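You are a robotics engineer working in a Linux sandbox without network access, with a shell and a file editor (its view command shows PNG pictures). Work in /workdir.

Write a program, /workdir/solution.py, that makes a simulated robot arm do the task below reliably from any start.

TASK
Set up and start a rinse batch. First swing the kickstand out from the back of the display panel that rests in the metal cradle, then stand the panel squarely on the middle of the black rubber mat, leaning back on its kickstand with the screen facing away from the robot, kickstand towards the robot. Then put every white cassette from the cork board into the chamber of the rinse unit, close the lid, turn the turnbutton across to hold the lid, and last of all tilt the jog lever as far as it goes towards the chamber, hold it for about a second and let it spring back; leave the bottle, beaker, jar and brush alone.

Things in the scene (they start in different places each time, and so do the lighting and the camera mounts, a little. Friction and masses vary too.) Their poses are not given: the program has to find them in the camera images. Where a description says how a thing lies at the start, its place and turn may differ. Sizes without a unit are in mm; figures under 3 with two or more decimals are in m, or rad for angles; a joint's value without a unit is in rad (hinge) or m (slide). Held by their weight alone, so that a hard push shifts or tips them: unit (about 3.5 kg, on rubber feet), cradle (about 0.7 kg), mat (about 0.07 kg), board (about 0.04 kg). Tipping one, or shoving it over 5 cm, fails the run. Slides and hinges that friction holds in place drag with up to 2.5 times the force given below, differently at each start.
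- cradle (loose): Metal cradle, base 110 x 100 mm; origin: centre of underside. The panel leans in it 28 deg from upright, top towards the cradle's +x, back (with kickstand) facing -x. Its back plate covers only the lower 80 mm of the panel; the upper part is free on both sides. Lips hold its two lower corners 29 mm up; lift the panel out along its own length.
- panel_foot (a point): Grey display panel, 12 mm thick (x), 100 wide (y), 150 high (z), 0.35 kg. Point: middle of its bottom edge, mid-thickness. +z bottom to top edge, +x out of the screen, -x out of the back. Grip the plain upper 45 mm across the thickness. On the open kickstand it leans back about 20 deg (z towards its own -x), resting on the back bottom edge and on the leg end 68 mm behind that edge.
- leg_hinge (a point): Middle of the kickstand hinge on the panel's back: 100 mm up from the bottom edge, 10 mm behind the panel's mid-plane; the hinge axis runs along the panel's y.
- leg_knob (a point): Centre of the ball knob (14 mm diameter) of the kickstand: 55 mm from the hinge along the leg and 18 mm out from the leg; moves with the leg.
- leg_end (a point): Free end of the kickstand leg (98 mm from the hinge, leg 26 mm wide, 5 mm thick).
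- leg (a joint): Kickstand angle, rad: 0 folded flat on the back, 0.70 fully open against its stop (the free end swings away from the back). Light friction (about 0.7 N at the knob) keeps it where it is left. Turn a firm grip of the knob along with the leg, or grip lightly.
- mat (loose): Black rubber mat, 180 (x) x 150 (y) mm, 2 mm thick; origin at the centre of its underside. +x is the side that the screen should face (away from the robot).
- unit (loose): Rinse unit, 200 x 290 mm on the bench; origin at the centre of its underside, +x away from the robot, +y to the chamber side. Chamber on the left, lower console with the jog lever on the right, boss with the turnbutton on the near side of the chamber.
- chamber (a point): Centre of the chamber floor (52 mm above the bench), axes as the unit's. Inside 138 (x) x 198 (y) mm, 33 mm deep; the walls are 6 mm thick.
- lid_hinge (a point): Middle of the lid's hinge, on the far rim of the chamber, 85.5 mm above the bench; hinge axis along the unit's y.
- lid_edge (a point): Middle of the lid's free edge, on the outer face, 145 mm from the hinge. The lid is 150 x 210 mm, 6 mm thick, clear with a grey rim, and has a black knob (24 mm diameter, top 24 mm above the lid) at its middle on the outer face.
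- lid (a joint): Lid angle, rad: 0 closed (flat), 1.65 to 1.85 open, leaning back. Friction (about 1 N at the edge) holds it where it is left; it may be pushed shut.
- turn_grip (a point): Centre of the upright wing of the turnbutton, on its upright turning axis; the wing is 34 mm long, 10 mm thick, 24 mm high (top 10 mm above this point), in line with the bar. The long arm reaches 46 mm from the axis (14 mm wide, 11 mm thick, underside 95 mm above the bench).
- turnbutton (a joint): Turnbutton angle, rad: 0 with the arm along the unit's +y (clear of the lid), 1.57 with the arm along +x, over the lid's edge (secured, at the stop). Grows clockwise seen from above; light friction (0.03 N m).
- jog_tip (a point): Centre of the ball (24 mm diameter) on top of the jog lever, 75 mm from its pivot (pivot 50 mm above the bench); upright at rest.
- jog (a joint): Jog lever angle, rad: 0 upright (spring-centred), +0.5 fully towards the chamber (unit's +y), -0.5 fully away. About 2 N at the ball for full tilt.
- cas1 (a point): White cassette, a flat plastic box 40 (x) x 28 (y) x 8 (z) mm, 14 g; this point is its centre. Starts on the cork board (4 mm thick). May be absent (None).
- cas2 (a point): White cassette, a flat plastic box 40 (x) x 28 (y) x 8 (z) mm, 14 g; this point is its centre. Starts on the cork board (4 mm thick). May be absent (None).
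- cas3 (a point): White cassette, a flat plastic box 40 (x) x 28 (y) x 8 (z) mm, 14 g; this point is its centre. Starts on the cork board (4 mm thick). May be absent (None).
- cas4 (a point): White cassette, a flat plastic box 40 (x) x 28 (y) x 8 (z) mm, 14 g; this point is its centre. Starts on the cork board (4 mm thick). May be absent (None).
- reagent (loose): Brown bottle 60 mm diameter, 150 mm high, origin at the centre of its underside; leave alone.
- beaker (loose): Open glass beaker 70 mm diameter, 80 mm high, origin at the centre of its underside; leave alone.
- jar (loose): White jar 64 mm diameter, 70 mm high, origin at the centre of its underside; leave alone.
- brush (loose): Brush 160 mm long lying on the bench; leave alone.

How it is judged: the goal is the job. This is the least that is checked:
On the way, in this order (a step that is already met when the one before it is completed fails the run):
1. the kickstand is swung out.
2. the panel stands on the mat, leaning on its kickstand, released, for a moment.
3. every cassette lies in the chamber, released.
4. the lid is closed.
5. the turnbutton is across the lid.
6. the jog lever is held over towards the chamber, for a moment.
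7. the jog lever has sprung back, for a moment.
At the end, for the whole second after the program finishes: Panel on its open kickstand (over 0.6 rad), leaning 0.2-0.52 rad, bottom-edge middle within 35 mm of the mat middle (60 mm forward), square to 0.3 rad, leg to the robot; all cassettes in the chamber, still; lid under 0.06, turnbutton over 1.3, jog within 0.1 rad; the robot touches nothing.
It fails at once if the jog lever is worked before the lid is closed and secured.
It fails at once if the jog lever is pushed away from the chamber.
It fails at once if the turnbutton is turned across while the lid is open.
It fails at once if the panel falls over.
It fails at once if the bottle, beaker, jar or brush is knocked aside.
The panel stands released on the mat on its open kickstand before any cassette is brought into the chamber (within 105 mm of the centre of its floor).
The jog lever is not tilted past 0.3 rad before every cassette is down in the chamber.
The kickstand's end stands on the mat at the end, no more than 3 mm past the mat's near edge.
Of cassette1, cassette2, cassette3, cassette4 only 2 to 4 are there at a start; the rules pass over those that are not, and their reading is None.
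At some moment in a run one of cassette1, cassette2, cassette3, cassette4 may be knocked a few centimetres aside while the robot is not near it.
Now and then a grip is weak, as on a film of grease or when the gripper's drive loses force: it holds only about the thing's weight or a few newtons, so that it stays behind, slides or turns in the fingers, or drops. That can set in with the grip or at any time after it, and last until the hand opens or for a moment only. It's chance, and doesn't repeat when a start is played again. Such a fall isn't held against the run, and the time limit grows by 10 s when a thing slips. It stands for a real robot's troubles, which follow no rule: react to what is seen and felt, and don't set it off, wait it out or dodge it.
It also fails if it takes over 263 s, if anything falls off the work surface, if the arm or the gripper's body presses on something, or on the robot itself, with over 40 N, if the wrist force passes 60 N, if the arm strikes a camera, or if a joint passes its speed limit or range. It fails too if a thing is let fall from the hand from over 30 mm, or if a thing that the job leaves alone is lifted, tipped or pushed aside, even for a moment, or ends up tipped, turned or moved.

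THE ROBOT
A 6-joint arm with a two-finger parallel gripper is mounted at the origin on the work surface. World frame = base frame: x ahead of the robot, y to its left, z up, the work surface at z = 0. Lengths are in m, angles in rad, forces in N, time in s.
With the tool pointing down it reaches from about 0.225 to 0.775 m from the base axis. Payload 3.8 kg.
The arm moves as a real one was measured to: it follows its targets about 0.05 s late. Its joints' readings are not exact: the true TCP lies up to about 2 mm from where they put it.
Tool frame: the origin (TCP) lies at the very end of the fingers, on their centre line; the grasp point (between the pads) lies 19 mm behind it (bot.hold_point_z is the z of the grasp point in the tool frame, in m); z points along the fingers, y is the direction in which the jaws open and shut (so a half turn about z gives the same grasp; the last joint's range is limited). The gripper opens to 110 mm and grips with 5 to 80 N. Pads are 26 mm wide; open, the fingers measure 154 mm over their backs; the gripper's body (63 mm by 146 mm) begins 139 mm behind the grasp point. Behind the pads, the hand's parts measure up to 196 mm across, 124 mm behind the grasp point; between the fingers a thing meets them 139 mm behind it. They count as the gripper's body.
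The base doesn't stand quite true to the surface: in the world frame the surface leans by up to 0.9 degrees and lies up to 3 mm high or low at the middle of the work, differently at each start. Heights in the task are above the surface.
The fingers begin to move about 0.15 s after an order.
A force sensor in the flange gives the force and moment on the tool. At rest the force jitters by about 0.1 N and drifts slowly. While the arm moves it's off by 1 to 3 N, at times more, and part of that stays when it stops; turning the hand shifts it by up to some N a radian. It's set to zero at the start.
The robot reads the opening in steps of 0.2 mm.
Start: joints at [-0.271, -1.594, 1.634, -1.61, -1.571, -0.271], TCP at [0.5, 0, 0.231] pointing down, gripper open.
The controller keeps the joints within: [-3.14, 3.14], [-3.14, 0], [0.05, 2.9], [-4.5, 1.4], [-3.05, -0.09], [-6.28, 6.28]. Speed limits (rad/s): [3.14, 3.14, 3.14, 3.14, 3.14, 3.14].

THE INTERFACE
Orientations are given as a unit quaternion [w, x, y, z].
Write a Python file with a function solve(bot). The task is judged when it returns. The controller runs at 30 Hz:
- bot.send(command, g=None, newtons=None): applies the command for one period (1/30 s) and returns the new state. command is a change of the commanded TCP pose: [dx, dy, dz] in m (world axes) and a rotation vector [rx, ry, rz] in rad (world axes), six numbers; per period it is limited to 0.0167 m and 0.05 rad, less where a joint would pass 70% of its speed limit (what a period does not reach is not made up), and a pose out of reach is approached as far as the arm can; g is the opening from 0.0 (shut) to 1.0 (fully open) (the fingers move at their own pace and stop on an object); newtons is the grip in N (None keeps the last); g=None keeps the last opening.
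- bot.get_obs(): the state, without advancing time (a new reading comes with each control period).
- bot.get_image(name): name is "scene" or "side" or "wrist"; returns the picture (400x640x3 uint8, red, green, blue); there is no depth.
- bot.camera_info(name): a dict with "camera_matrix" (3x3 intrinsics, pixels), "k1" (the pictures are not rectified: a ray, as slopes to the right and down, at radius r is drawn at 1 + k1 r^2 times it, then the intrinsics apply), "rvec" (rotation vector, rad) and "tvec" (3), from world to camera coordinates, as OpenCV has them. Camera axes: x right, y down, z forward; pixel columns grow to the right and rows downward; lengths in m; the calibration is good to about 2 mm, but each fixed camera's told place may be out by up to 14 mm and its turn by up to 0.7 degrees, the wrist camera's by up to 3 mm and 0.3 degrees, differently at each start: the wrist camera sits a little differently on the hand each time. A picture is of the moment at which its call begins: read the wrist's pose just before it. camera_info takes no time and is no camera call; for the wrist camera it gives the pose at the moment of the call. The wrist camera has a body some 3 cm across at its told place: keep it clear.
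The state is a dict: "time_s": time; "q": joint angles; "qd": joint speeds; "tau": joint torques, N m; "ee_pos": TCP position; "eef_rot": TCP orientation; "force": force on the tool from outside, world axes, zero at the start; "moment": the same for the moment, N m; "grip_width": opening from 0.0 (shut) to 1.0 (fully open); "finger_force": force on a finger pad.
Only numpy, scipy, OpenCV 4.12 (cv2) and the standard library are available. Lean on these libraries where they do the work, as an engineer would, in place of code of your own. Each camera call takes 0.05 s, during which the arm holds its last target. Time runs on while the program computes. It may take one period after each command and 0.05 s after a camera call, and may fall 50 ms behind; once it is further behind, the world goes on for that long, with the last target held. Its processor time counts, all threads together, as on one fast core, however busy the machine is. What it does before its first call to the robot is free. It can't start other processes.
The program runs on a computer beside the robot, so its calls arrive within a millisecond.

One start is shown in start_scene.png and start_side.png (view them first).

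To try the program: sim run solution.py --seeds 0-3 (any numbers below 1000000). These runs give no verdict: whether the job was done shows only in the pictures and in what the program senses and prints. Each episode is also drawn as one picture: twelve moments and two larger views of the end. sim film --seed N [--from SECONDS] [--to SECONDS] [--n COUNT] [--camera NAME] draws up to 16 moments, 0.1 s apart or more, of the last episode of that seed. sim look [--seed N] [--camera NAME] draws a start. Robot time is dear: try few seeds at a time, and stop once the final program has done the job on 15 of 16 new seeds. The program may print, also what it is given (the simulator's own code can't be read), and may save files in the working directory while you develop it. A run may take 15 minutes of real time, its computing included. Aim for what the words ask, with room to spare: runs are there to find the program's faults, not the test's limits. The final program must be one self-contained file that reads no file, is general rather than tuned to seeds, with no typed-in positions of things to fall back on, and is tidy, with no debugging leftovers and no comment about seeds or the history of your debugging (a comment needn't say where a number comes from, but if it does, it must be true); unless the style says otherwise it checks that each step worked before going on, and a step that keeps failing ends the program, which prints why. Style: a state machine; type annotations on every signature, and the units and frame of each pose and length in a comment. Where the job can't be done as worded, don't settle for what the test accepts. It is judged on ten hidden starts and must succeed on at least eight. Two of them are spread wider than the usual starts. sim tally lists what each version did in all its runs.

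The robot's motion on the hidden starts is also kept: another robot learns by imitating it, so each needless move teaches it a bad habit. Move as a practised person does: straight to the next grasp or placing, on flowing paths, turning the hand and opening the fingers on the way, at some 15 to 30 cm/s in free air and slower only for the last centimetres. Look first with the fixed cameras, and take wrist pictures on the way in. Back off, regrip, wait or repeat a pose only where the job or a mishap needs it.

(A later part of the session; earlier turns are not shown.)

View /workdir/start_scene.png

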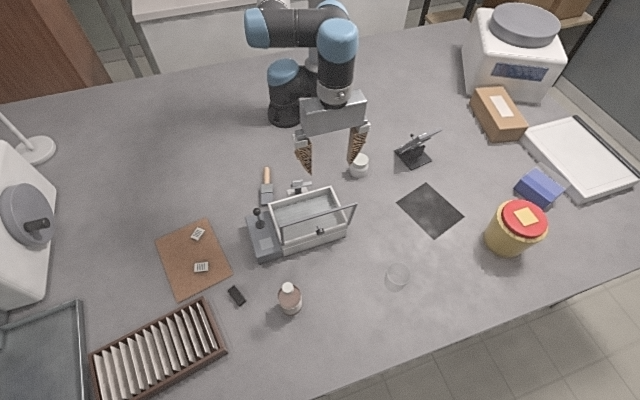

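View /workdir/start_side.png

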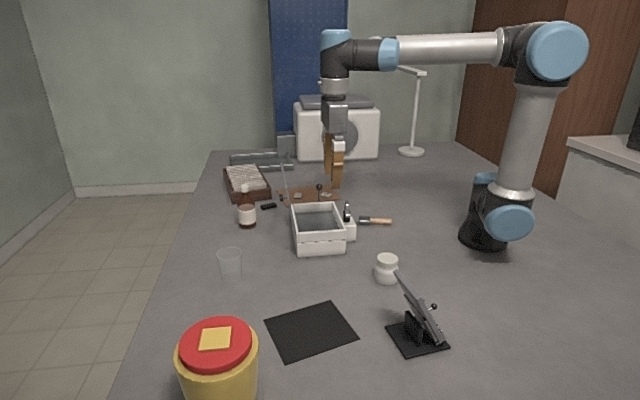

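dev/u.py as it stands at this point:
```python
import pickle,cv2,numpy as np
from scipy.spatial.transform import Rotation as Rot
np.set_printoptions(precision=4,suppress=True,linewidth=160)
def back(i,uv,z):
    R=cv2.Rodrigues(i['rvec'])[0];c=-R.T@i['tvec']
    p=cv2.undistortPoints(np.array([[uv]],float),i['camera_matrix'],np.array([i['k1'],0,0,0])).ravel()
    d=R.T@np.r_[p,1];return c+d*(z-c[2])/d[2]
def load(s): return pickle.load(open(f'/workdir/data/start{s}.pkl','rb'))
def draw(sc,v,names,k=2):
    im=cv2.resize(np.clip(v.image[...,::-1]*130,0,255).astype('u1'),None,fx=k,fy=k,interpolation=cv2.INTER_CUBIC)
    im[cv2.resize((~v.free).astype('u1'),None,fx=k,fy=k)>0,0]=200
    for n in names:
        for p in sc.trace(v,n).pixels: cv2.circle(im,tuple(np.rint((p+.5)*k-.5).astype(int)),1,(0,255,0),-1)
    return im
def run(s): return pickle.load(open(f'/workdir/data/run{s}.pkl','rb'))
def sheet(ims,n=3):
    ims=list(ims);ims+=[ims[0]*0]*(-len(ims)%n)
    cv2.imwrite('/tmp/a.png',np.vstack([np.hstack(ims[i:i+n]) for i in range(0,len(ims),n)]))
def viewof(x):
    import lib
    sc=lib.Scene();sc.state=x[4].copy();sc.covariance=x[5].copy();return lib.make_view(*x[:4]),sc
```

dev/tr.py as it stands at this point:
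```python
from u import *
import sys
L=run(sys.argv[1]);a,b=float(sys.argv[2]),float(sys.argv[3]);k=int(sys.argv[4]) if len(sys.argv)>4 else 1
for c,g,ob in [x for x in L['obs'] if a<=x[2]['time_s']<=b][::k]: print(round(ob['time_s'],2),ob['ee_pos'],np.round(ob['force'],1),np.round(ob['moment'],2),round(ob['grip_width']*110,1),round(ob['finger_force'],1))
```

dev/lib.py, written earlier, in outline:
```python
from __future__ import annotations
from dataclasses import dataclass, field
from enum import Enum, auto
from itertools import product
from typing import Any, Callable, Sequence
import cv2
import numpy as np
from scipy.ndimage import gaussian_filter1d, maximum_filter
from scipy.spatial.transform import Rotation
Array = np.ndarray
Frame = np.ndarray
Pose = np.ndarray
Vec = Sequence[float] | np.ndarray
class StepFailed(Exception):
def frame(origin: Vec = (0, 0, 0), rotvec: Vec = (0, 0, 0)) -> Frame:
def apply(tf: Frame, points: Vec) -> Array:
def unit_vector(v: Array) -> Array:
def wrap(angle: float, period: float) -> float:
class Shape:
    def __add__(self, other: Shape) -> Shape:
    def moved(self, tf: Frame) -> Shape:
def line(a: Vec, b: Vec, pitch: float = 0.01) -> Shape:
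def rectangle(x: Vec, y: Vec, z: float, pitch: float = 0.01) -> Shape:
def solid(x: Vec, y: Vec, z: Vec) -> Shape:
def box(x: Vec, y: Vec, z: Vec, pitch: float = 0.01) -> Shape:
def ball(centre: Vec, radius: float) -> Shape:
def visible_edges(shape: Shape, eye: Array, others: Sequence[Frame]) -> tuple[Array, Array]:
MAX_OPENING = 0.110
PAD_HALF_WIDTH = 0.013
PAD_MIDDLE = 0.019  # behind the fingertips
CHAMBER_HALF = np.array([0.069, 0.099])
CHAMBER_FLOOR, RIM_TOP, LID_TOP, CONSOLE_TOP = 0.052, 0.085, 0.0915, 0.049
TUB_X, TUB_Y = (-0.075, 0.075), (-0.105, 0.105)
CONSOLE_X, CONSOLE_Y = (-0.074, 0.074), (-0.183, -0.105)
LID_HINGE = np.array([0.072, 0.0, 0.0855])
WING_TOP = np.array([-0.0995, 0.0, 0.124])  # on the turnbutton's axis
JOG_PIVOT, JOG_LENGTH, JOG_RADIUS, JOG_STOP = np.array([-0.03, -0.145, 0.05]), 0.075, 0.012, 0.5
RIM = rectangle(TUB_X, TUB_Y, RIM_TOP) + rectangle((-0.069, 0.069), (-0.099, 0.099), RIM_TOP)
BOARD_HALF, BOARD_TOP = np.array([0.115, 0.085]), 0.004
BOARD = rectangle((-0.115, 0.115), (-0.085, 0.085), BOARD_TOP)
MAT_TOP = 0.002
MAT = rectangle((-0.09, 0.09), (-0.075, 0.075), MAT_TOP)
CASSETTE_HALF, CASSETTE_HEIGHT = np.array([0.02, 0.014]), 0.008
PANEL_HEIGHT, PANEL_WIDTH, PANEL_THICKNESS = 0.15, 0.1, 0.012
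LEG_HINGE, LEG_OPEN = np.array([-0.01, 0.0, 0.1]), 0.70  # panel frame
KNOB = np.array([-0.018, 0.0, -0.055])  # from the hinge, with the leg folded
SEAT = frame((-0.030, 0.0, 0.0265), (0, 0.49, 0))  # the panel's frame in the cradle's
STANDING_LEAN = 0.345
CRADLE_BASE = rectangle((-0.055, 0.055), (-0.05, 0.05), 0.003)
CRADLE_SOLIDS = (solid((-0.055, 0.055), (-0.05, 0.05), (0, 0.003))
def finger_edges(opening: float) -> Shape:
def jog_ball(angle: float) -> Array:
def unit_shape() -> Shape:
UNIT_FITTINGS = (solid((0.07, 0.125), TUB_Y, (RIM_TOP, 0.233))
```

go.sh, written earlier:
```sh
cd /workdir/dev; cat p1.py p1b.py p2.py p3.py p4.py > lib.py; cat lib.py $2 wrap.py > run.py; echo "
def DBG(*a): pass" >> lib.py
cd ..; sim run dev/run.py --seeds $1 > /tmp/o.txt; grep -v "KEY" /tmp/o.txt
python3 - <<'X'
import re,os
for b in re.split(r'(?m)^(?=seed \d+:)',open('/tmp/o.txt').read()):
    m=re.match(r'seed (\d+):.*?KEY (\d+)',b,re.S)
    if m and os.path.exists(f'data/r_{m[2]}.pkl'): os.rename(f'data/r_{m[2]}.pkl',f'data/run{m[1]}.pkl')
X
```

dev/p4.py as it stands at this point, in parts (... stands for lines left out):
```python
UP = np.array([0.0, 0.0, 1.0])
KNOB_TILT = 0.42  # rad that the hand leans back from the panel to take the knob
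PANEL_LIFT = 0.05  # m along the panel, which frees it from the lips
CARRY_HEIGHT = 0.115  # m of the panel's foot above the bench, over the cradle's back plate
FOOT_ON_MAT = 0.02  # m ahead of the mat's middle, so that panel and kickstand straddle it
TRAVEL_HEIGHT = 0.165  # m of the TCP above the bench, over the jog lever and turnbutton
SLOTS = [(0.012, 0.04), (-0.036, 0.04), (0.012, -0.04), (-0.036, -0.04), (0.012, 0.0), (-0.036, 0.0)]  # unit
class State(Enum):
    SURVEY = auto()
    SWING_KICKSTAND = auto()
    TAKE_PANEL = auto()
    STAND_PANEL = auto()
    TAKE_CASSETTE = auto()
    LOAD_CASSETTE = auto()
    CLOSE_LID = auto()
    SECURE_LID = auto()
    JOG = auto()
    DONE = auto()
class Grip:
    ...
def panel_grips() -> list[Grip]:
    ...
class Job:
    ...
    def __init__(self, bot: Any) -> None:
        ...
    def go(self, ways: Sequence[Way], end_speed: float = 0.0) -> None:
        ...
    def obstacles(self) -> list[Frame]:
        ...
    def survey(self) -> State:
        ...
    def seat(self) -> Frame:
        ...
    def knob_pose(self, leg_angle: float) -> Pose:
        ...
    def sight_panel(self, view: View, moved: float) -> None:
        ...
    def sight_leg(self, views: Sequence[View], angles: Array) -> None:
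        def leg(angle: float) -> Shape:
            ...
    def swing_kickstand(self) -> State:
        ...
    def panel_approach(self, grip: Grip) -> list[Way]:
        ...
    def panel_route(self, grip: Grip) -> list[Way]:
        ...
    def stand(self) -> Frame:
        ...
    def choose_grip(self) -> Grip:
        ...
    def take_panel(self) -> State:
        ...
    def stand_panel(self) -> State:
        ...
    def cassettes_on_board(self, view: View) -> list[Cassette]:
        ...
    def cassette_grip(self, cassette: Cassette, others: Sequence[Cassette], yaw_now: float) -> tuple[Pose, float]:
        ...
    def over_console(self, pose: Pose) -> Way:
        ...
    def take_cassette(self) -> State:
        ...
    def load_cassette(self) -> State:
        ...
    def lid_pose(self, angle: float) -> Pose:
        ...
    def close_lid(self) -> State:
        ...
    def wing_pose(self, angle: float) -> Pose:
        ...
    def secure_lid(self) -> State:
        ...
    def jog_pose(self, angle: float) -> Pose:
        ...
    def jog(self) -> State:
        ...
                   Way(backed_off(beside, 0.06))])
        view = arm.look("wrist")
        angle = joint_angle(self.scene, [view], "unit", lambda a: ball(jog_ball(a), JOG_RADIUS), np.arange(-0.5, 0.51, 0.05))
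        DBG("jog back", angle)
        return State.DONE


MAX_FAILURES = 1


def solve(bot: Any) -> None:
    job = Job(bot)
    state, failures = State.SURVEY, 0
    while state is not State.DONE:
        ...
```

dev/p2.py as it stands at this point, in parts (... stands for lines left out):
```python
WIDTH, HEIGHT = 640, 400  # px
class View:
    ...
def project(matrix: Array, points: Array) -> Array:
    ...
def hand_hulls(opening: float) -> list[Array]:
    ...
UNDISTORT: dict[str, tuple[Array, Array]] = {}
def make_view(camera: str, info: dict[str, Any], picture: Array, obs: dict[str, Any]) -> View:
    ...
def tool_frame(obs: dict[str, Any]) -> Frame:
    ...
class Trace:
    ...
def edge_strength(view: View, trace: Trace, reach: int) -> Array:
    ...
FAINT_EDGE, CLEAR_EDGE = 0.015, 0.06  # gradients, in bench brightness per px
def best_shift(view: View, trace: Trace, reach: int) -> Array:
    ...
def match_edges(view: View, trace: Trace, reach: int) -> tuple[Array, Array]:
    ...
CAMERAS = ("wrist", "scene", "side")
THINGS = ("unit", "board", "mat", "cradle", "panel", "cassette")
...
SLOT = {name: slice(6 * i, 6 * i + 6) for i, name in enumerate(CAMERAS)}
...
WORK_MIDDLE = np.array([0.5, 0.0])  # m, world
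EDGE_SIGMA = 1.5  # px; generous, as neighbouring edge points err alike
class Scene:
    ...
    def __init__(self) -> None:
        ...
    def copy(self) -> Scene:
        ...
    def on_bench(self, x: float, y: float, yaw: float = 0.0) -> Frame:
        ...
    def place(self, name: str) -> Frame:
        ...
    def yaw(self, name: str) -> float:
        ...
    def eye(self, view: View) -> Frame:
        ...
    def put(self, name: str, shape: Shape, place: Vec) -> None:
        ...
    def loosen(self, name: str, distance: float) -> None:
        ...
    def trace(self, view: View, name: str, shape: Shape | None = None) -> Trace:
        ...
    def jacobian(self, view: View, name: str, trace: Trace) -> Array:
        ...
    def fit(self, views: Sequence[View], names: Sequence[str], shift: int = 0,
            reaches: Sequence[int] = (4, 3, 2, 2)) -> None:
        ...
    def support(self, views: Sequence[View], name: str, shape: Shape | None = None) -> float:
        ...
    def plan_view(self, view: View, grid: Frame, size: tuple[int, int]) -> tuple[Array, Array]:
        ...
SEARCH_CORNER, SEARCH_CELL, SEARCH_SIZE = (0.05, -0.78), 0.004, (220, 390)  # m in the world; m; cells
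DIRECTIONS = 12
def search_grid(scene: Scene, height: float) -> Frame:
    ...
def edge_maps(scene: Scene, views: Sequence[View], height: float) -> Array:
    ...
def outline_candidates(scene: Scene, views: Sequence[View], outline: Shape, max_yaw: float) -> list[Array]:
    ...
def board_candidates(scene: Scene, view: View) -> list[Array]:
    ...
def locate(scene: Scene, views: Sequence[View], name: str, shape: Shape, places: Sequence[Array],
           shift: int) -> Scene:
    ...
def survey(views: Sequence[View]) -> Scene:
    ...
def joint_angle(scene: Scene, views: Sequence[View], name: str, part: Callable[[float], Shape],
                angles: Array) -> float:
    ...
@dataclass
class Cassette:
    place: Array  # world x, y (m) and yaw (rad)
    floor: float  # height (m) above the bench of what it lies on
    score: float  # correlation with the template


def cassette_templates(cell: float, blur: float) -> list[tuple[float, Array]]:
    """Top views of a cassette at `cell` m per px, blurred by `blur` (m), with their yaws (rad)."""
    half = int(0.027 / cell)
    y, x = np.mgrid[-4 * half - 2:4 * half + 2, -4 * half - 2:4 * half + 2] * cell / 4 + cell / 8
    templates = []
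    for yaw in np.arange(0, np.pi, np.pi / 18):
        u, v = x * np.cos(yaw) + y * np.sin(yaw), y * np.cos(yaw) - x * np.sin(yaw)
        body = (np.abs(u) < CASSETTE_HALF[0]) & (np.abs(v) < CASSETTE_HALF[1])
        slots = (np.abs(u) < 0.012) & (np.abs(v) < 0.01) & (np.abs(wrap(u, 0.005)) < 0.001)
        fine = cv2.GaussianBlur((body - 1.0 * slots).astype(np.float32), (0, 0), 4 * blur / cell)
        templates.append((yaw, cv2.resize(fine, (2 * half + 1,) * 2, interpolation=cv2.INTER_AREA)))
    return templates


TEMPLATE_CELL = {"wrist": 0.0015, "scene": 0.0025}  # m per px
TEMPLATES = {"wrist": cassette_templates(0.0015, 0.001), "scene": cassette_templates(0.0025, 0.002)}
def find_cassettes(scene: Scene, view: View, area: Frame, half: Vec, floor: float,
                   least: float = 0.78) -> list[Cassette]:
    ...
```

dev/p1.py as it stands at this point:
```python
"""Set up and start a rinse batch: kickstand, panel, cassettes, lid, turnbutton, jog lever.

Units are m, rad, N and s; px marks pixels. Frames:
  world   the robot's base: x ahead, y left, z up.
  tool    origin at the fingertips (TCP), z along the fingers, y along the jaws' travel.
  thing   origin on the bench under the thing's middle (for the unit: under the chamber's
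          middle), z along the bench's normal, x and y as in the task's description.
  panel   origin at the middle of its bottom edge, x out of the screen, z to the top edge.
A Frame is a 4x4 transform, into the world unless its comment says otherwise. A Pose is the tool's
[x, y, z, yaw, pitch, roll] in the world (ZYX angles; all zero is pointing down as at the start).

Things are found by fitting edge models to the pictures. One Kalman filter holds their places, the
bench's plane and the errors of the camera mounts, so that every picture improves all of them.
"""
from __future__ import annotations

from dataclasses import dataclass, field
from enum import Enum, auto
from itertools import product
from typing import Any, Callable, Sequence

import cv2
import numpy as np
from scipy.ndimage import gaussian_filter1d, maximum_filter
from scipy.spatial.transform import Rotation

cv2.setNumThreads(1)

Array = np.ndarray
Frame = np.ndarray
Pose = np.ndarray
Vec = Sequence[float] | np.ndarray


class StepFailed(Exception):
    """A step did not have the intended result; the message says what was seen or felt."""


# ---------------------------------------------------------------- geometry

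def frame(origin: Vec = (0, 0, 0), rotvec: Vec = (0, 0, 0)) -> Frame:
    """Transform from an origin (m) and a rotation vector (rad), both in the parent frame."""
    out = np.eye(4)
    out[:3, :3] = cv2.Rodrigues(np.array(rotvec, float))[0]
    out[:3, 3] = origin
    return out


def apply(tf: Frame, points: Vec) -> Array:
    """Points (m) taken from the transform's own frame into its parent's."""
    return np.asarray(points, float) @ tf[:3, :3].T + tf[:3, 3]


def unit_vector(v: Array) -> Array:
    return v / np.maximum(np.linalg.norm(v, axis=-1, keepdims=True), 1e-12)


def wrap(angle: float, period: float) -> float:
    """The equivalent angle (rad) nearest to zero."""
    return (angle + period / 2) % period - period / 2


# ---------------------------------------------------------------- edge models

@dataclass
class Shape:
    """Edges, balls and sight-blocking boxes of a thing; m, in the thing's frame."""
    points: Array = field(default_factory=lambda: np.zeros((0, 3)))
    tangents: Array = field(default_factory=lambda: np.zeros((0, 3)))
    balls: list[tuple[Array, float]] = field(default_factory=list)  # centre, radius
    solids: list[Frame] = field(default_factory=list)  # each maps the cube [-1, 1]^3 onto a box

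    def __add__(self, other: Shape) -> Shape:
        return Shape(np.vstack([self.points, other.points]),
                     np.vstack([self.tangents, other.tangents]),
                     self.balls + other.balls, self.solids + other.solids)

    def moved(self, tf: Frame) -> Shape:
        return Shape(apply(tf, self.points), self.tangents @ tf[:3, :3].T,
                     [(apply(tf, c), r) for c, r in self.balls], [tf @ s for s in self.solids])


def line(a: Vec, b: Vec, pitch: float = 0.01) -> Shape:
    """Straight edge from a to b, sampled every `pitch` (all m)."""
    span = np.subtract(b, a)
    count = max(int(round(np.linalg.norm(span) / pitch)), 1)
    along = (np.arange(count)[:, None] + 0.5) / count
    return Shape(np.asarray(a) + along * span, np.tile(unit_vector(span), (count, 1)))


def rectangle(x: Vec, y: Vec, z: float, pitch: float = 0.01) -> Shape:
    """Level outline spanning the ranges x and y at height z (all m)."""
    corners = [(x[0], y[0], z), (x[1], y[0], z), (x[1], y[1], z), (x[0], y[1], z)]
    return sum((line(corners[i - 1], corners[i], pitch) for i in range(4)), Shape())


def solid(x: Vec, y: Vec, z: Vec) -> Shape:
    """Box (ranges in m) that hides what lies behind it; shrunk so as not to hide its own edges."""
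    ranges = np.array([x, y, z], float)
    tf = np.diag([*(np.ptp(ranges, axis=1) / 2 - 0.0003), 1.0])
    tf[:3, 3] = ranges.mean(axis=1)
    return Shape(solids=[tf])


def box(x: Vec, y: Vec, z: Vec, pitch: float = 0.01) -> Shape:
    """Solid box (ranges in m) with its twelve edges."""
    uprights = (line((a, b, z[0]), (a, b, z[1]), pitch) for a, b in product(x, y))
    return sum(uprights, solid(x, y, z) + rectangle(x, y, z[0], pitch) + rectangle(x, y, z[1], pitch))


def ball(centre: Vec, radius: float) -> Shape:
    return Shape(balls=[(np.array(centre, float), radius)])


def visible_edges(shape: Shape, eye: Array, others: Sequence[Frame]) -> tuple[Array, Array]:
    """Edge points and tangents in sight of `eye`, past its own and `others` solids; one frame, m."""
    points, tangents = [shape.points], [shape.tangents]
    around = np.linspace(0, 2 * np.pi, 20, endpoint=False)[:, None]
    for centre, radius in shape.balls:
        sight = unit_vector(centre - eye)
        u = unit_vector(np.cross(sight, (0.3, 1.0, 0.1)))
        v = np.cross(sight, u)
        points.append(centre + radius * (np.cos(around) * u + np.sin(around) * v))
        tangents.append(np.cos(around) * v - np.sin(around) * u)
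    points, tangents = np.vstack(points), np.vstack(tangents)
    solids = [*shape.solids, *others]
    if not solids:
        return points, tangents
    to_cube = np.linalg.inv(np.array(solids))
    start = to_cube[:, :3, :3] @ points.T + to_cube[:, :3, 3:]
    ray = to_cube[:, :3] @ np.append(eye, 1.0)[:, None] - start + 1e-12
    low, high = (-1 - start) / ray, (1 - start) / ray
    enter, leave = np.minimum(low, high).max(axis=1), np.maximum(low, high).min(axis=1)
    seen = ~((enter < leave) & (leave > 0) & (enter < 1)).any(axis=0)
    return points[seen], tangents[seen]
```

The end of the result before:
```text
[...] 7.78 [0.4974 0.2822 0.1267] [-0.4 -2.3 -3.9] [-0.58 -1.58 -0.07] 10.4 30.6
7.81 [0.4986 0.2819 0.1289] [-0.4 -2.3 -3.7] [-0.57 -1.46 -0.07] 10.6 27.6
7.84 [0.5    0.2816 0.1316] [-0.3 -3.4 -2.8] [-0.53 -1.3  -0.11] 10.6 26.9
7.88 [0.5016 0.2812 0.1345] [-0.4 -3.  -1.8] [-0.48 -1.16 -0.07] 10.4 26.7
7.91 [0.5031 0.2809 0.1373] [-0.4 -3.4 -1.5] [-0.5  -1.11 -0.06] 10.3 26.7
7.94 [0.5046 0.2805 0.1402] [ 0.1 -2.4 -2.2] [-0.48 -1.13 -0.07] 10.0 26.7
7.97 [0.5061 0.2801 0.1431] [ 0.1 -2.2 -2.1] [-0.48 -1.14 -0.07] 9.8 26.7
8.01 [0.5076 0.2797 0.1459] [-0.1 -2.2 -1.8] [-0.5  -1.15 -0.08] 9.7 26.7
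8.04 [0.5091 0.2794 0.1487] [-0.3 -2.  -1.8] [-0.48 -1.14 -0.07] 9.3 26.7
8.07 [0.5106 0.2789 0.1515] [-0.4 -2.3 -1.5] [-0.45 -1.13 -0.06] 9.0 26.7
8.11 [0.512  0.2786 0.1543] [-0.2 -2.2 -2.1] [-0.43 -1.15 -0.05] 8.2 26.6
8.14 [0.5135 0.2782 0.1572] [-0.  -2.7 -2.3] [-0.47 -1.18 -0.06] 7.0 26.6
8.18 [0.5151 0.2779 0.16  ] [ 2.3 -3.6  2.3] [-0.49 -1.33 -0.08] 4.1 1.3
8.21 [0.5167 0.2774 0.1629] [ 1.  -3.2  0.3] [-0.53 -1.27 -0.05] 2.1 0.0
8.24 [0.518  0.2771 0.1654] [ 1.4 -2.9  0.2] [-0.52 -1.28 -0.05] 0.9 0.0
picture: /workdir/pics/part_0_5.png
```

```bash
cd /workdir; sed -i 's/^MAX_FAILURES = 1/MAX_FAILURES = 2/' dev/p4.py; sh dev/go.sh 5
```

```text
seed 5: ran (54.08 s, 0.34 s of it while the program computed)
  peaks (forces smoothed over 0.04 s; joint_speed as a share of its limit): {'wrist_N': 9.65, 'joint_speed': 0.5}
  printed:
    0.0 SURVEY
    0.5 leg 0.06 0.6506 [ 0.4759  0.2886 -0.2403]
    0.5 SWING_KICKSTAND
    3.2 knob width 0.0104 [-0.2673  0.6672 -0.9514]
    4.0 swung 0.0104 [-0.2602 -0.2204 -1.4765]
    4.7 leg 0.68 0.6925 [ 0.4753  0.2898 -0.248 ]
    4.7 TAKE_PANEL
    4.7 grip 0.012 0 0.1819 -1.8188 1.0268 1.7609
    4.7 grip 0.012 0 0.1323 1.3228 1.0399 1.7609
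    6.5 panel [ 0.4751  0.2889 -0.2331]
    7.5 panel width 0.01 [-0.7786 -2.377   4.4982]
    8.1 lifted 0.0098 [ 0.419  -2.3931 -1.9364]
    8.1 STAND_PANEL
    10.7 set down True 0.0018 [-4.875  -3.0915  1.8908]
    11.5 stands [0.5969547650170163, 0.5791788411187448] [[ 1.     -0.0017  0.      0.0182] [ 0.0017  1.      0.     -0.0003]]
    11.5 TAKE_CASSETTE
    14.8 cassette Cassette(place=array([ 0.5416, -0.4109,  3.1105]), floor=0.004, score=0.9494854211807251) [Cassette(place=array([ 0.5416, -0.411 ,  0.    ]), floor=0.004, score=0.9068735241889954)]
    15.8 held False 0.0256 0.028 [ 0.6849 -0.435   0.3568] [-0.0018 -0.0016  0.0126]
    15.8 LOAD_CASSETTE
    18.7 down False [ 0.6903 -0.076   0.3403]
    19.4 in chamber [0.67, 0.63, 0.52, 0.43, 0.43, 0.43, 0.41]
    19.4 TAKE_CASSETTE
    21.8 cassette Cassette(place=array([ 0.4036, -0.4029,  2.2409]), floor=0.004, score=0.9581423997879028) [Cassette(place=array([ 0.4036, -0.403 ,  2.2689]), floor=0.004, score=0.9272874593734741)]
    22.8 held False 0.0256 0.028 [ 1.721  -0.619   0.3078] [-0.0019 -0.0011  0.0139]
    22.8 LOAD_CASSETTE
    25.9 down False [ 0.2805 -0.3445  0.7164]
    26.5 in chamber [0.75, 0.69, 0.63, 0.58, 0.55, 0.48, 0.45]
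    26.6 TAKE_CASSETTE
    28.9 cassette Cassette(place=array([ 0.5221, -0.4811,  2.5888]), floor=0.004, score=0.9313186407089233) [Cassette(place=array([ 0.5221, -0.4812,  2.618 ]), floor=0.004, score=0.9276870489120483)]
    30.0 held False 0.0256 0.028 [ 0.6988 -0.813   0.9744] [-0.0019 -0.0011  0.0139]
    30.0 LOAD_CASSETTE
    32.9 down False [ 0.2975 -0.707  -0.5547]
    33.5 in chamber [0.77, 0.64, 0.61, 0.51, 0.49, 0.48, 0.48, 0.45]
    33.6 TAKE_CASSETTE
    35.7 cassette Cassette(place=array([ 0.4443, -0.4695,  3.1133]), floor=0.004, score=0.9470226168632507) [Cassette(place=array([ 0.4458, -0.4681,  2.9671]), floor=0.004, score=0.9158733487129211)]
    36.7 held False 0.0256 0.028 [ 0.7479 -0.4016  0.4425] [-0.002  -0.0009  0.0143]
    36.7 LOAD_CASSETTE
    39.6 down False [ 0.5845 -0.0926  0.4332]
    40.2 in chamber [0.81, 0.78, 0.69, 0.63, 0.54, 0.43, 0.4]
    40.2 CLOSE_LID
    44.6 lid True 0.0009 [-2.6887 -2.4895 10.106 ]
    44.6 SECURE_LID
    46.1 wing 0.009 [ 6.0085 -4.6612 -3.3184]
    47.7 turned 0.009 [3.3715 1.9328 0.4107] [ 0.6164 -1.0222  0.0399]
    47.9 JOG
    50.5 jog True 0.0027 [-1.2083 -6.8935  6.0111]
    51.5 held [-0.2831 -3.8325  2.3114]
    52.6 jog back -0.0
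seed 5 drawn, picture: /workdir/pics/film_30_5.png
1 run
```

View /workdir/pics/film_30_5.png

```bash
cd /workdir/dev; python3 -c "
from u import *
L=run(5);print([(i,x[0],round(x[3]['time_s'],1)) for i,x in enumerate(L['img'])])
sheet([L['img'][i][2][...,::-1] for i in (6,7,8,9,12,15,18,21,22)])"
```

View /tmp/a.png

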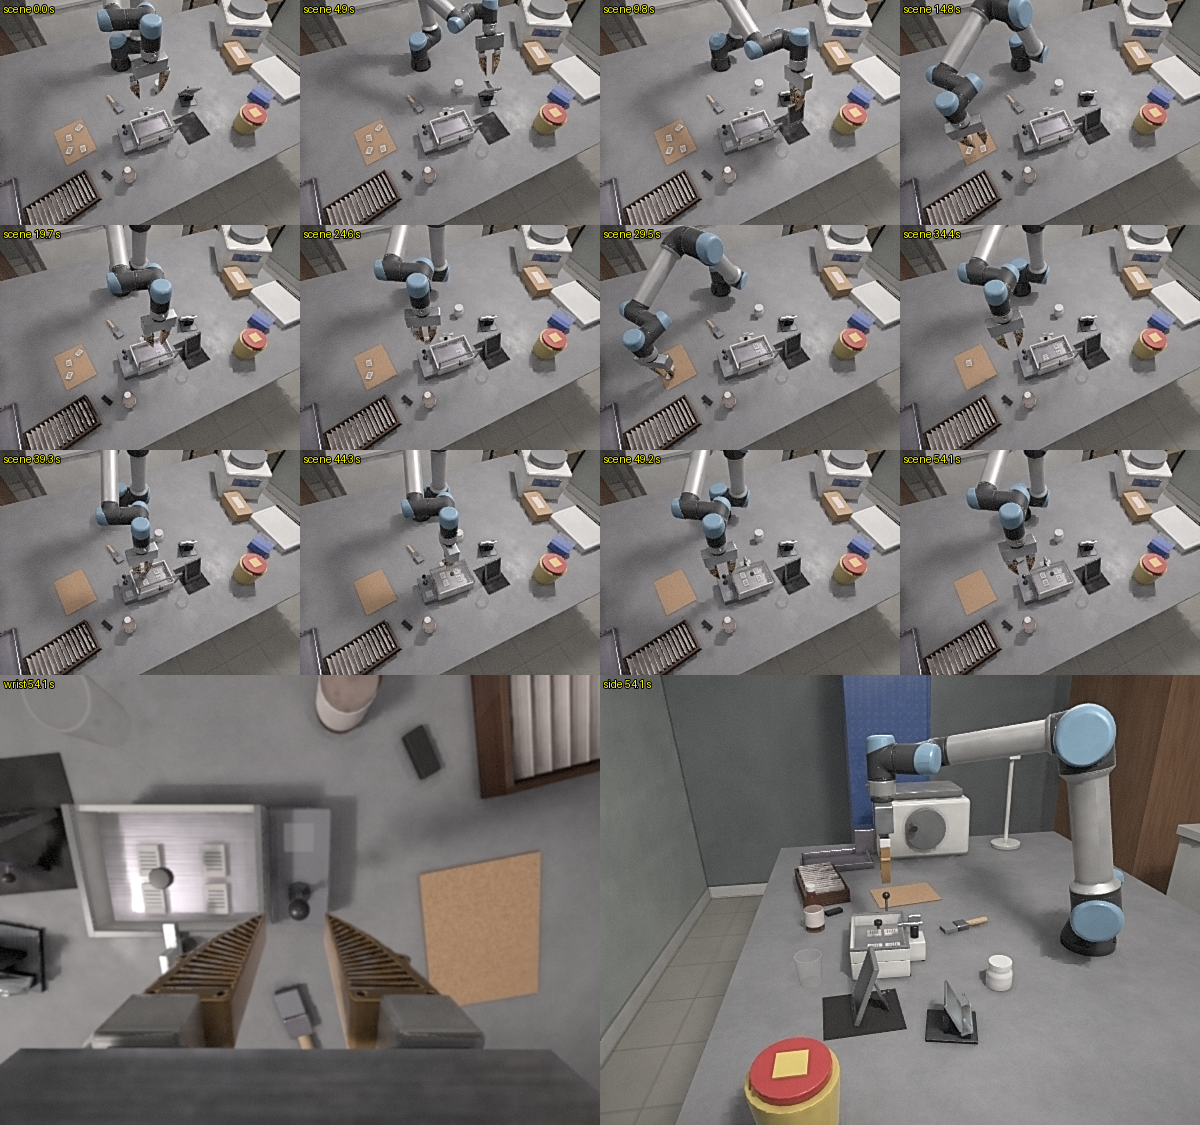

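```text
[(0, 'wrist', 0.0), (1, 'scene', 0.1), (2, 'side', 0.1), (3, 'wrist', 2.2), (4, 'scene', 4.6), (5, 'side', 4.7), (6, 'wrist', 6.4), (7, 'wrist', 8.1), (8, 'wrist', 9.9), (9, 'wrist', 11.4), (10, 'scene', 11.4), (11, 'wrist', 14.7), (12, 'wrist', 19.3), (13, 'scene', 19.4), (14, 'wrist', 21.7), (15, 'wrist', 26.5), (16, 'scene', 26.5), (17, 'wrist', 28.9), (18, 'wrist', 33.5), (19, 'scene', 33.5), (20, 'wrist', 35.6), (21, 'wrist', 40.2), (22, 'wrist', 52.6), (23, 'wrist', 52.6), (24, 'scene', 52.7), (25, 'side', 52.7)]
```

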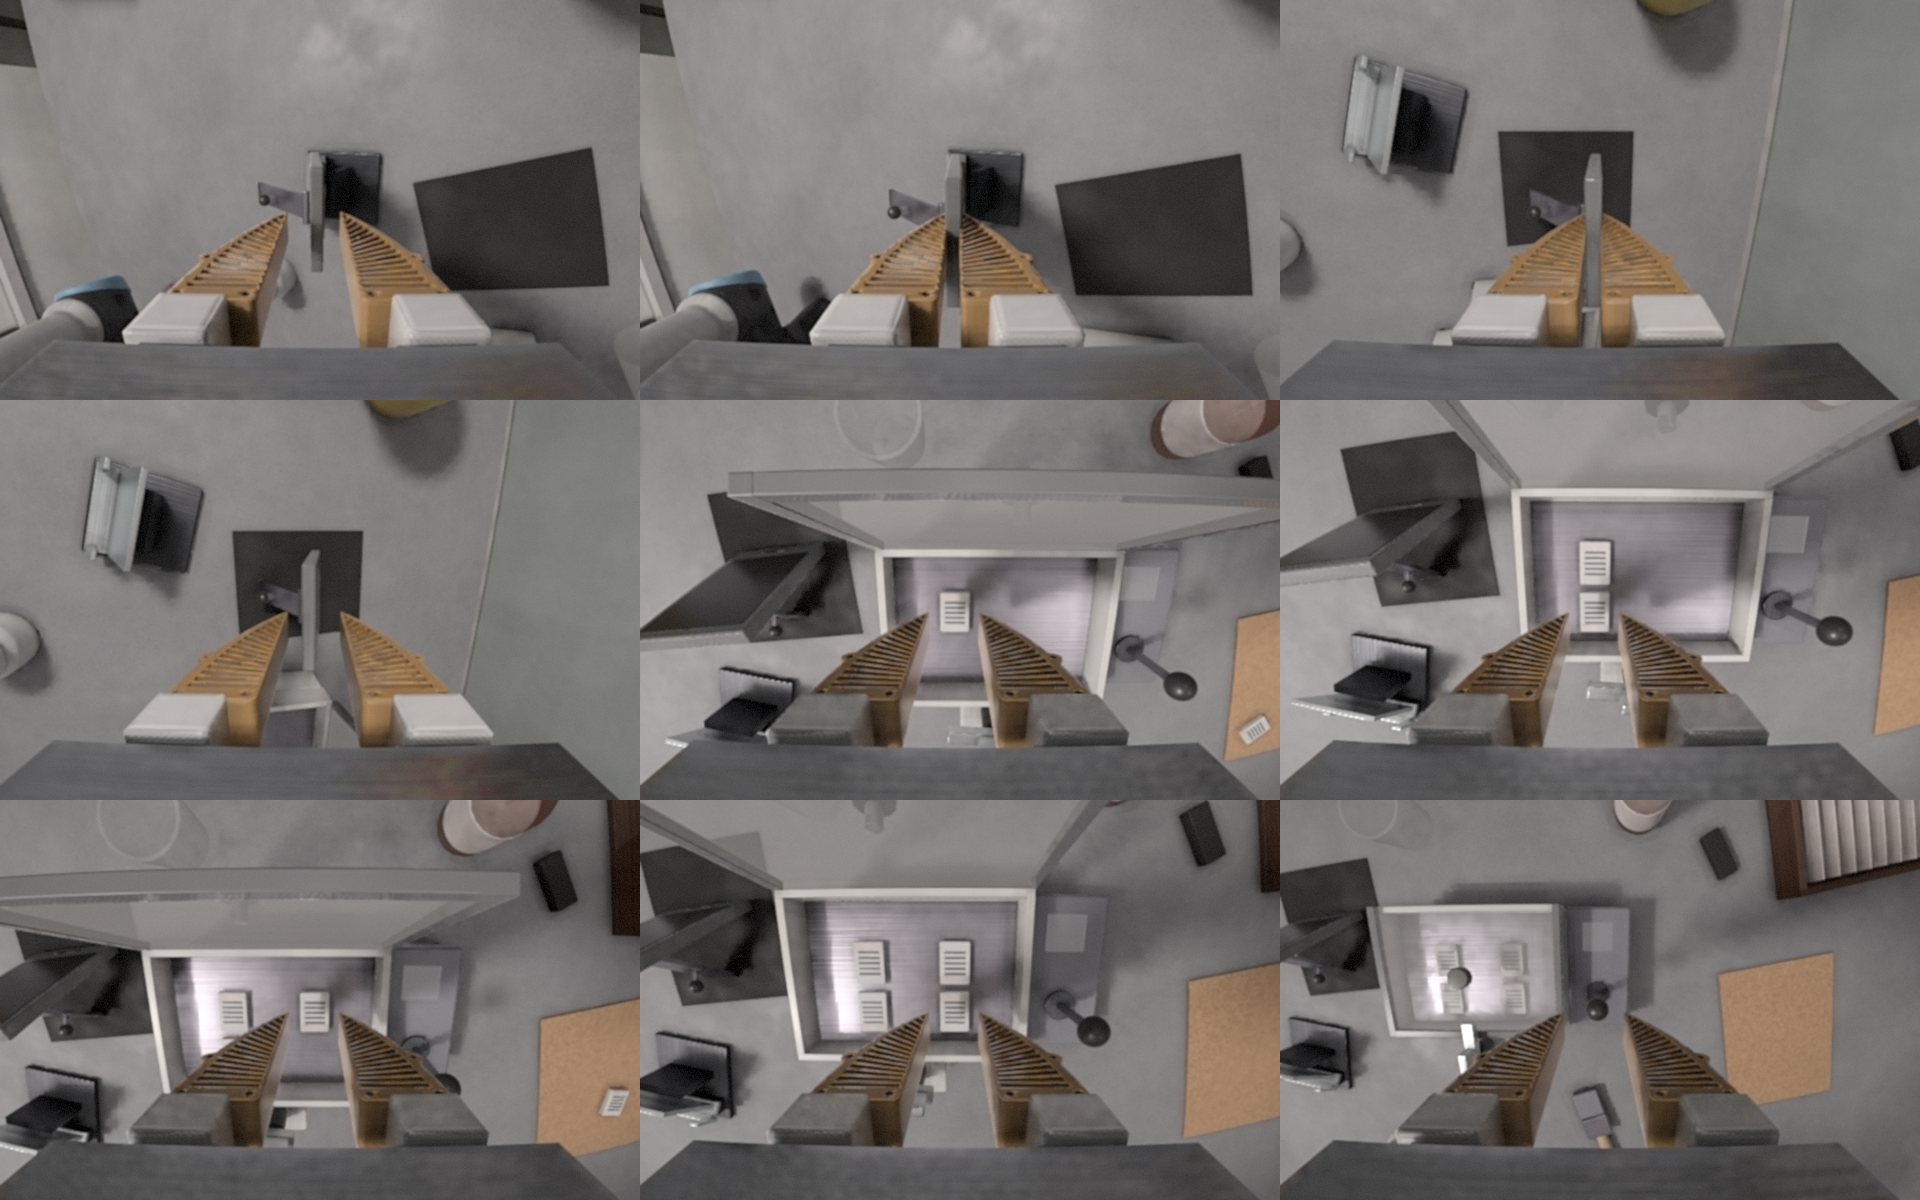

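```bash
cd /workdir/dev; python3 tr.py 5 10.1 11.0 2; echo; python3 tr.py 5 45.9 47.9 4; echo; python3 tr.py 5 49.6 50.9 2; python3 - <<'E'
from u import *
L=run(5);O=[x[2] for x in L['obs']]
w=[(o['grip_width']*110,o['finger_force']) for o in O if 7.5<o['time_s']<10.7];print(np.min(w,0),np.max(w,0))
w=[(o['grip_width']*110,o['finger_force']) for o in O if 15.8<o['time_s']<18.7];print(np.min(w,0),np.max(w,0))
E
python3 - <<'E'
s=open('/workdir/dev/p2.py').read()
a=s.index("def cassette_templates")
s=s[:a]+'''@dataclass
class Pattern:
    """Top views of a cassette at every 10 degrees of yaw."""
    cell: float  # m per px
    least: float  # correlation that counts as a find
    templates: list[Array]


PATTERN_YAWS = np.arange(0, np.pi, np.pi / 18)  # rad


def cassette_pattern(cell: float, half_size: float, blur: float, least: float) -> Pattern:
    """Square templates reaching `half_size` from the cassette's middle, blurred by `blur` (all m)."""
    size = 2 * int(half_size / cell) + 1
    x, y = np.meshgrid(*[(np.arange(4 * size) - (4 * size - 1) / 2) * cell / 4] * 2)
    templates = []
    for yaw in PATTERN_YAWS:
        u, v = x * np.cos(yaw) + y * np.sin(yaw), y * np.cos(yaw) - x * np.sin(yaw)
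        body = (np.abs(u) < CASSETTE_HALF[0]) & (np.abs(v) < CASSETTE_HALF[1])
        slots = (np.abs(u) < 0.012) & (np.abs(v) < 0.01) & (np.abs(wrap(u, 0.005)) < 0.001)
        fine = cv2.GaussianBlur((body & ~slots).astype(np.float32), (0, 0), 4 * blur / cell)
        templates.append(cv2.resize(fine, (size, size), interpolation=cv2.INTER_AREA))
    return Pattern(cell, least, templates)


# The outline shows on a darker ground; the slots show on any ground, but only from close by.
PATTERNS = {"scene": [cassette_pattern(0.0025, 0.027, 0.002, 0.76)],
            "wrist": [cassette_pattern(0.0015, 0.027, 0.001, 0.76), cassette_pattern(0.0012, 0.0125, 0.0011, 0.7)]}


def find_cassettes(scene: Scene, view: View, area: Frame, half: Vec, floor: float) -> list[Cassette]:
    """Cassettes lying `floor` (m) above the bench within `half` (m) of the area's origin."""
    found: list[Cassette] = []
    for pattern in PATTERNS[view.camera]:
        size = len(pattern.templates[0])
        reach = (np.asarray(half) / pattern.cell).astype(int) + size // 2
        grid = area @ frame((*(-reach * pattern.cell), floor + CASSETTE_HEIGHT)) @ np.diag([pattern.cell] * 3 + [1])
        image, free = scene.plan_view(view, grid, tuple(2 * reach + 1))
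        blue = np.ascontiguousarray(image[..., 2])
        scores = np.array([cv2.matchTemplate(blue, t, cv2.TM_CCOEFF_NORMED) for t in pattern.templates])
        variance = cv2.blur(blue ** 2, (size, size)) - cv2.blur(blue, (size, size)) ** 2
        usable = (variance > 0.04 ** 2) & (cv2.blur(free.astype(np.float32), (9, 9)) > 0.7)
        best = scores.max(axis=0) * usable[size // 2:1 - size // 2 - 1, size // 2:-(size // 2)]
        while best.max() > pattern.least:
            row, column = np.unravel_index(best.argmax(), best.shape)
            x, y, _ = apply(grid, (column + size // 2, row + size // 2, 0))
            yaw = np.arctan2(area[1, 0], area[0, 0]) + PATTERN_YAWS[scores[:, row, column].argmax()]
            found.append(Cassette(np.array([x, y, yaw]), floor, float(best[row, column])))
            cv2.circle(best, (int(column), int(row)), int(0.026 / pattern.cell), 0, -1)
    return distinct(found)


def distinct(cassettes: Sequence[Cassette]) -> list[Cassette]:
    """The cassettes without the later sightings of the same one."""
    return [c for i, c in enumerate(cassettes)
            if all(np.linalg.norm(c.place[:2] - earlier.place[:2]) > 0.02 for earlier in cassettes[:i])]

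'''
s=s.replace("1 - size // 2 - 1","-(size // 2)")
open('/workdir/dev/p2.py','w').write(s)
E
cat p1.py p1b.py p2.py p3.py p4.py > lib.py; cat > t7.py <<'E'
from u import *
import lib,time
from lib import *
W=PATTERNS['wrist']
for p in W+PATTERNS['scene']: p.least=.55
def both(sc,v,*a):
    r=[]
    for p in W: PATTERNS['wrist']=[p];r.append(np.round([c.score for c in find_cassettes(sc,v,*a)][:7],2))
    return r
L=run(5)
for i in (12,15,18,21,22):
    v,sc=viewof(L['img'][i]);print(both(sc,v,sc.place('unit'),CHAMBER_HALF-.012,CHAMBER_FLOOR))
for i in (11,14):
    v,sc=viewof(L['img'][i]);t=time.time();print(both(sc,v,sc.place('board'),(.09,.09),BOARD_TOP),time.time()-t)
for s in range(0,24,2):
    d=load(s);V=[make_view(n,*d[n],d['obs']) for n in CAMERAS];sc=survey(V);A=sc.place('unit')@frame((-.03,-.2,0))
    t=time.time();print(s,np.round([c.score for c in find_cassettes(sc,V[1],A,(.3,.38),0.002)][:7],2),both(sc,V[0],A,(.3,.38),.002),round(time.time()-t,2))
E
python3 t7.py
```

```text
10.12 [0.6499 0.2043 0.1445] [-2.  -3.1 -4.3] [-0.25  1.41 -0.09] 9.8 60.0
10.19 [0.6497 0.2043 0.139 ] [-1.9 -3.1 -4. ] [-0.23  1.4  -0.1 ] 9.8 60.0
10.26 [0.6497 0.2043 0.1337] [-2.3 -3.8 -4.6] [-0.25  1.41 -0.1 ] 9.8 60.0
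10.32 [0.6497 0.2043 0.1283] [-1.7 -2.8 -4. ] [-0.24  1.39 -0.1 ] 9.8 60.0
10.39 [0.6497 0.2043 0.1231] [-2.1 -3.4 -3.8] [-0.24  1.38 -0.1 ] 9.8 60.0
10.46 [0.6497 0.2043 0.1177] [-2.5 -2.4 -4.1] [-0.2   1.4  -0.05] 9.8 60.0
10.53 [0.6496 0.2043 0.1127] [-2.9 -3.2 -5.3] [-0.24  1.5  -0.07] 9.8 60.0
10.59 [0.6495 0.2042 0.1096] [-2.1 -3.6 -5.5] [-0.28  1.48 -0.12] 9.8 60.0
10.66 [0.6496 0.2043 0.1086] [-4.9 -3.1  1.9] [-0.17  1.7  -0.07] 9.8 60.0
10.72 [0.6494 0.2042 0.1087] [-2.8 -3.3 -0.1] [-0.22  1.19 -0.09] 9.8 60.0
10.79 [0.6494 0.2042 0.1087] [-2.2 -3.2 -0.5] [-0.2   1.09 -0.07] 9.8 60.0
10.86 [0.6494 0.2043 0.1087] [-2.  -3.3 -0.3] [-0.23  0.94 -0.1 ] 19.0 0.0
10.93 [0.6491 0.2042 0.1093] [-2.8 -3.4 -0.8] [-0.23  0.97 -0.11] 36.9 0.0
10.99 [0.6482 0.2041 0.1118] [-1.5 -3.2 -2.5] [-0.24  1.   -0.08] 42.3 0.0

45.91 [ 0.5041 -0.0209  0.1075] [-1.3 -2.2  1. ] [-0.17  0.02 -0.07] 30.1 0.0
46.04 [ 0.5043 -0.0209  0.1078] [11.4 -6.4 -4.6] [-1.68 -4.6  -0.09] 11.2 8.1
46.17 [ 0.5049 -0.0212  0.1079] [ 6.2 -4.3 -3.2] [-0.88 -2.47 -0.06] 9.0 10.0
46.31 [ 0.5049 -0.0212  0.108 ] [ 6.3 -4.9 -2.8] [-0.94 -2.43 -0.07] 9.0 10.0
46.44 [ 0.5049 -0.0212  0.1079] [ 6.4 -5.1 -3.1] [-0.92 -2.23 -0.07] 9.0 10.0
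46.58 [ 0.5048 -0.0212  0.1079] [ 5.2 -3.8 -2.9] [-0.8  -1.94 -0.06] 9.0 10.0
46.71 [ 0.5047 -0.0211  0.1079] [ 4.2 -3.  -2.6] [-0.64 -1.65 -0.04] 9.0 10.0
46.84 [ 0.5047 -0.0211  0.1079] [ 3.7 -2.7 -1.4] [-0.49 -1.45 -0.04] 9.0 10.0
46.98 [ 0.5046 -0.021   0.1079] [ 2.8 -1.7 -1.1] [-0.24 -1.2  -0.02] 9.0 10.0
47.11 [ 0.5046 -0.021   0.1079] [ 3.  -0.4  0.1] [ 0.01 -1.14  0.02] 9.0 10.0
47.24 [ 0.5045 -0.0209  0.1079] [ 2.3  0.  -0.7] [ 0.18 -1.01  0.  ] 9.0 10.0
47.38 [ 0.5045 -0.0208  0.1079] [ 3.3  1.5 -0.7] [ 0.45 -0.99  0.03] 9.0 10.0
47.51 [ 0.5045 -0.0207  0.1078] [3.3 2.2 0.1] [ 0.61 -1.    0.04] 9.0 10.0
47.64 [ 0.5045 -0.0207  0.1078] [3.1 1.7 0.3] [ 0.61 -1.02  0.03] 9.0 10.0
47.77 [ 0.5045 -0.0207  0.1079] [3.4 1.9 0.8] [ 0.61 -1.03  0.04] 9.0 10.0

49.61 [ 0.567  -0.1441  0.1115] [ 1.  -1.6  0.9] [-0.34  0.01 -0.01] 50.0 0.4
49.67 [ 0.5672 -0.139   0.1106] [-0.2 -2.6  1.7] [-0.49  0.02 -0.04] 50.0 0.5
49.74 [ 0.5675 -0.1339  0.1093] [ 0.3 -2.1  2.7] [-0.53 -0.03 -0.01] 50.0 0.6
49.81 [ 0.5678 -0.1296  0.1081] [ 0.3 -2.2  2.2] [-0.43 -0.01 -0.03] 50.0 0.6
49.88 [ 0.5679 -0.1269  0.1071] [ 0.1 -2.3  1.8] [-0.57  0.01 -0.01] 50.0 0.6
49.94 [ 0.5681 -0.1248  0.106 ] [ 0.7 -2.1  2.4] [-0.54 -0.03 -0.  ] 50.0 0.7
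50.01 [ 0.5681 -0.1233  0.1053] [-0.  -2.5  2.1] [-0.6   0.01 -0.03] 50.0 0.7
50.08 [ 0.5682 -0.1225  0.1048] [ 0.3 -2.6  1.7] [-0.62 -0.   -0.01] 50.0 0.7
50.14 [ 0.5682 -0.1216  0.1044] [ 0.4 -2.5  1.6] [-0.63  0.01 -0.01] 50.0 0.7
50.21 [ 0.5683 -0.1208  0.104 ] [-0.2 -2.8  2.5] [-0.66  0.02 -0.02] 50.0 0.7
50.27 [ 0.5683 -0.1199  0.1034] [ 0.1 -3.   2.1] [-0.67  0.02 -0.02] 50.0 0.8
50.34 [ 0.5684 -0.119   0.103 ] [ 0.3 -2.3  1.9] [-0.65  0.01 -0.01] 50.0 0.7
50.41 [ 0.5685 -0.1183  0.1026] [-0.3 -4.7  4.7] [-1.52  0.15  0.  ] 50.0 2.0
50.48 [ 0.5686 -0.118   0.1023] [-0.9 -7.5  6.3] [-2.54  0.43 -0.  ] 50.0 3.5
50.54 [ 0.5686 -0.1185  0.1025] [-1.  -4.5  3. ] [-1.46  0.42 -0.02] 50.0 1.9
50.61 [ 0.5686 -0.1186  0.1026] [-0.3 -4.1  2.6] [-1.21  0.27 -0.  ] 50.0 1.7
50.67 [ 0.5686 -0.1186  0.1026] [-0.2 -3.9  2.2] [-1.25  0.27 -0.  ] 50.0 1.7
50.74 [ 0.5686 -0.1186  0.1026] [-0.2 -3.6  2.3] [-1.26  0.28 -0.  ] 50.0 1.7
50.81 [ 0.5686 -0.1187  0.1026] [-0.5 -3.8  2.6] [-1.26  0.28 -0.  ] 50.0 1.7
50.88 [ 0.5686 -0.1186  0.1026] [-0.2 -3.9  2.5] [-1.25  0.29  0.  ] 50.0 1.7
[ 9.8134 59.8298] [ 9.9717 59.967 ]
[25.6414 19.9988] [25.6414 19.9992]
[array([0.67, 0.63]), array([0.63, 0.59, 0.56, 0.55])]
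[array([0.75, 0.69, 0.63, 0.58]), array([0.89, 0.58])]
[array([0.77, 0.64, 0.61]), array([0.94, 0.63])]
[array([0.81, 0.78, 0.69, 0.63]), array([0.95, 0.94, 0.9 , 0.59])]
[array([0.62, 0.62]), array([0.6 , 0.58])]
[array([0.92, 0.92, 0.7 ]), array([0.82, 0.77, 0.56])] 0.0531008243560791
[array([0.93, 0.92, 0.88, 0.55]), array([0.88, 0.86, 0.66])] 0.053460121154785156
0 [0.98 0.96 0.95 0.95 0.77 0.74 0.72] [array([0.96, 0.94, 0.94, 0.66, 0.59, 0.58]), array([0.68, 0.66, 0.65, 0.65, 0.65, 0.65, 0.64])] 0.67
2 [0.98 0.95 0.95 0.75 0.71 0.67 0.65] [array([0.94, 0.93, 0.93, 0.66, 0.65, 0.63, 0.63]), array([0.74, 0.67, 0.65, 0.65, 0.65, 0.63, 0.63])] 0.51
4 [0.94 0.92 0.85 0.71 0.69 0.68 0.65] [array([0.94, 0.94, 0.62, 0.62, 0.59, 0.59, 0.58]), array([0.64, 0.62, 0.61, 0.61, 0.61, 0.6 , 0.6 ])] 0.59
6 [0.97 0.95 0.94 0.84 0.75 0.68 0.67] [array([0.94, 0.9 , 0.69, 0.58, 0.58, 0.56, 0.55]), array([0.68, 0.66, 0.66, 0.64, 0.64, 0.63, 0.61])] 0.5
8 [0.93 0.92 0.91 0.91 0.78 0.73 0.71] [array([0.92, 0.91, 0.91, 0.86, 0.74, 0.68, 0.65]), array([0.68, 0.67, 0.64, 0.6 , 0.6 , 0.6 , 0.59])] 0.57
10 [0.95 0.95 0.94 0.93 0.83 0.78 0.73] [array([0.94, 0.94, 0.93, 0.92, 0.64, 0.62, 0.6 ]), array([0.69, 0.67, 0.67, 0.66, 0.65, 0.65, 0.64])] 0.52
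12 [0.96 0.95 0.95 0.73 0.69 0.67 0.67] [array([0.91, 0.9 , 0.89, 0.7 , 0.63, 0.61, 0.58]), array([0.69, 0.67, 0.64, 0.61, 0.6 , 0.6 , 0.6 ])] 0.55
14 [0.98 0.98 0.97 0.97 0.77 0.76 0.75] [array([0.95, 0.94, 0.94, 0.94, 0.64, 0.64, 0.63]), array([0.74, 0.7 , 0.7 , 0.68, 0.68, 0.68, 0.67])] 0.49
16 [0.96 0.96 0.96 0.75 0.72 0.66 0.65] [array([0.94, 0.94, 0.93, 0.61, 0.59, 0.56]), array([0.7 , 0.69, 0.67, 0.67, 0.66, 0.64, 0.62])] 0.6
18 [0.93 0.93 0.93 0.91 0.83 0.73 0.69] [array([0.94, 0.93, 0.92, 0.91, 0.62, 0.59]), array([0.65, 0.64, 0.64, 0.62, 0.61, 0.6 , 0.6 ])] 0.55
20 [0.97 0.95 0.88 0.76 0.71 0.7  0.69] [array([0.95, 0.95, 0.68, 0.59, 0.58, 0.57, 0.56]), array([0.72, 0.68, 0.68, 0.68, 0.68, 0.68, 0.66])] 0.53
22 [0.96 0.96 0.96 0.96 0.8  0.78 0.7 ] [array([0.96, 0.95, 0.95, 0.94, 0.68, 0.67, 0.58]), array([0.77, 0.71, 0.68, 0.68, 0.67, 0.66, 0.65])] 0.44
```

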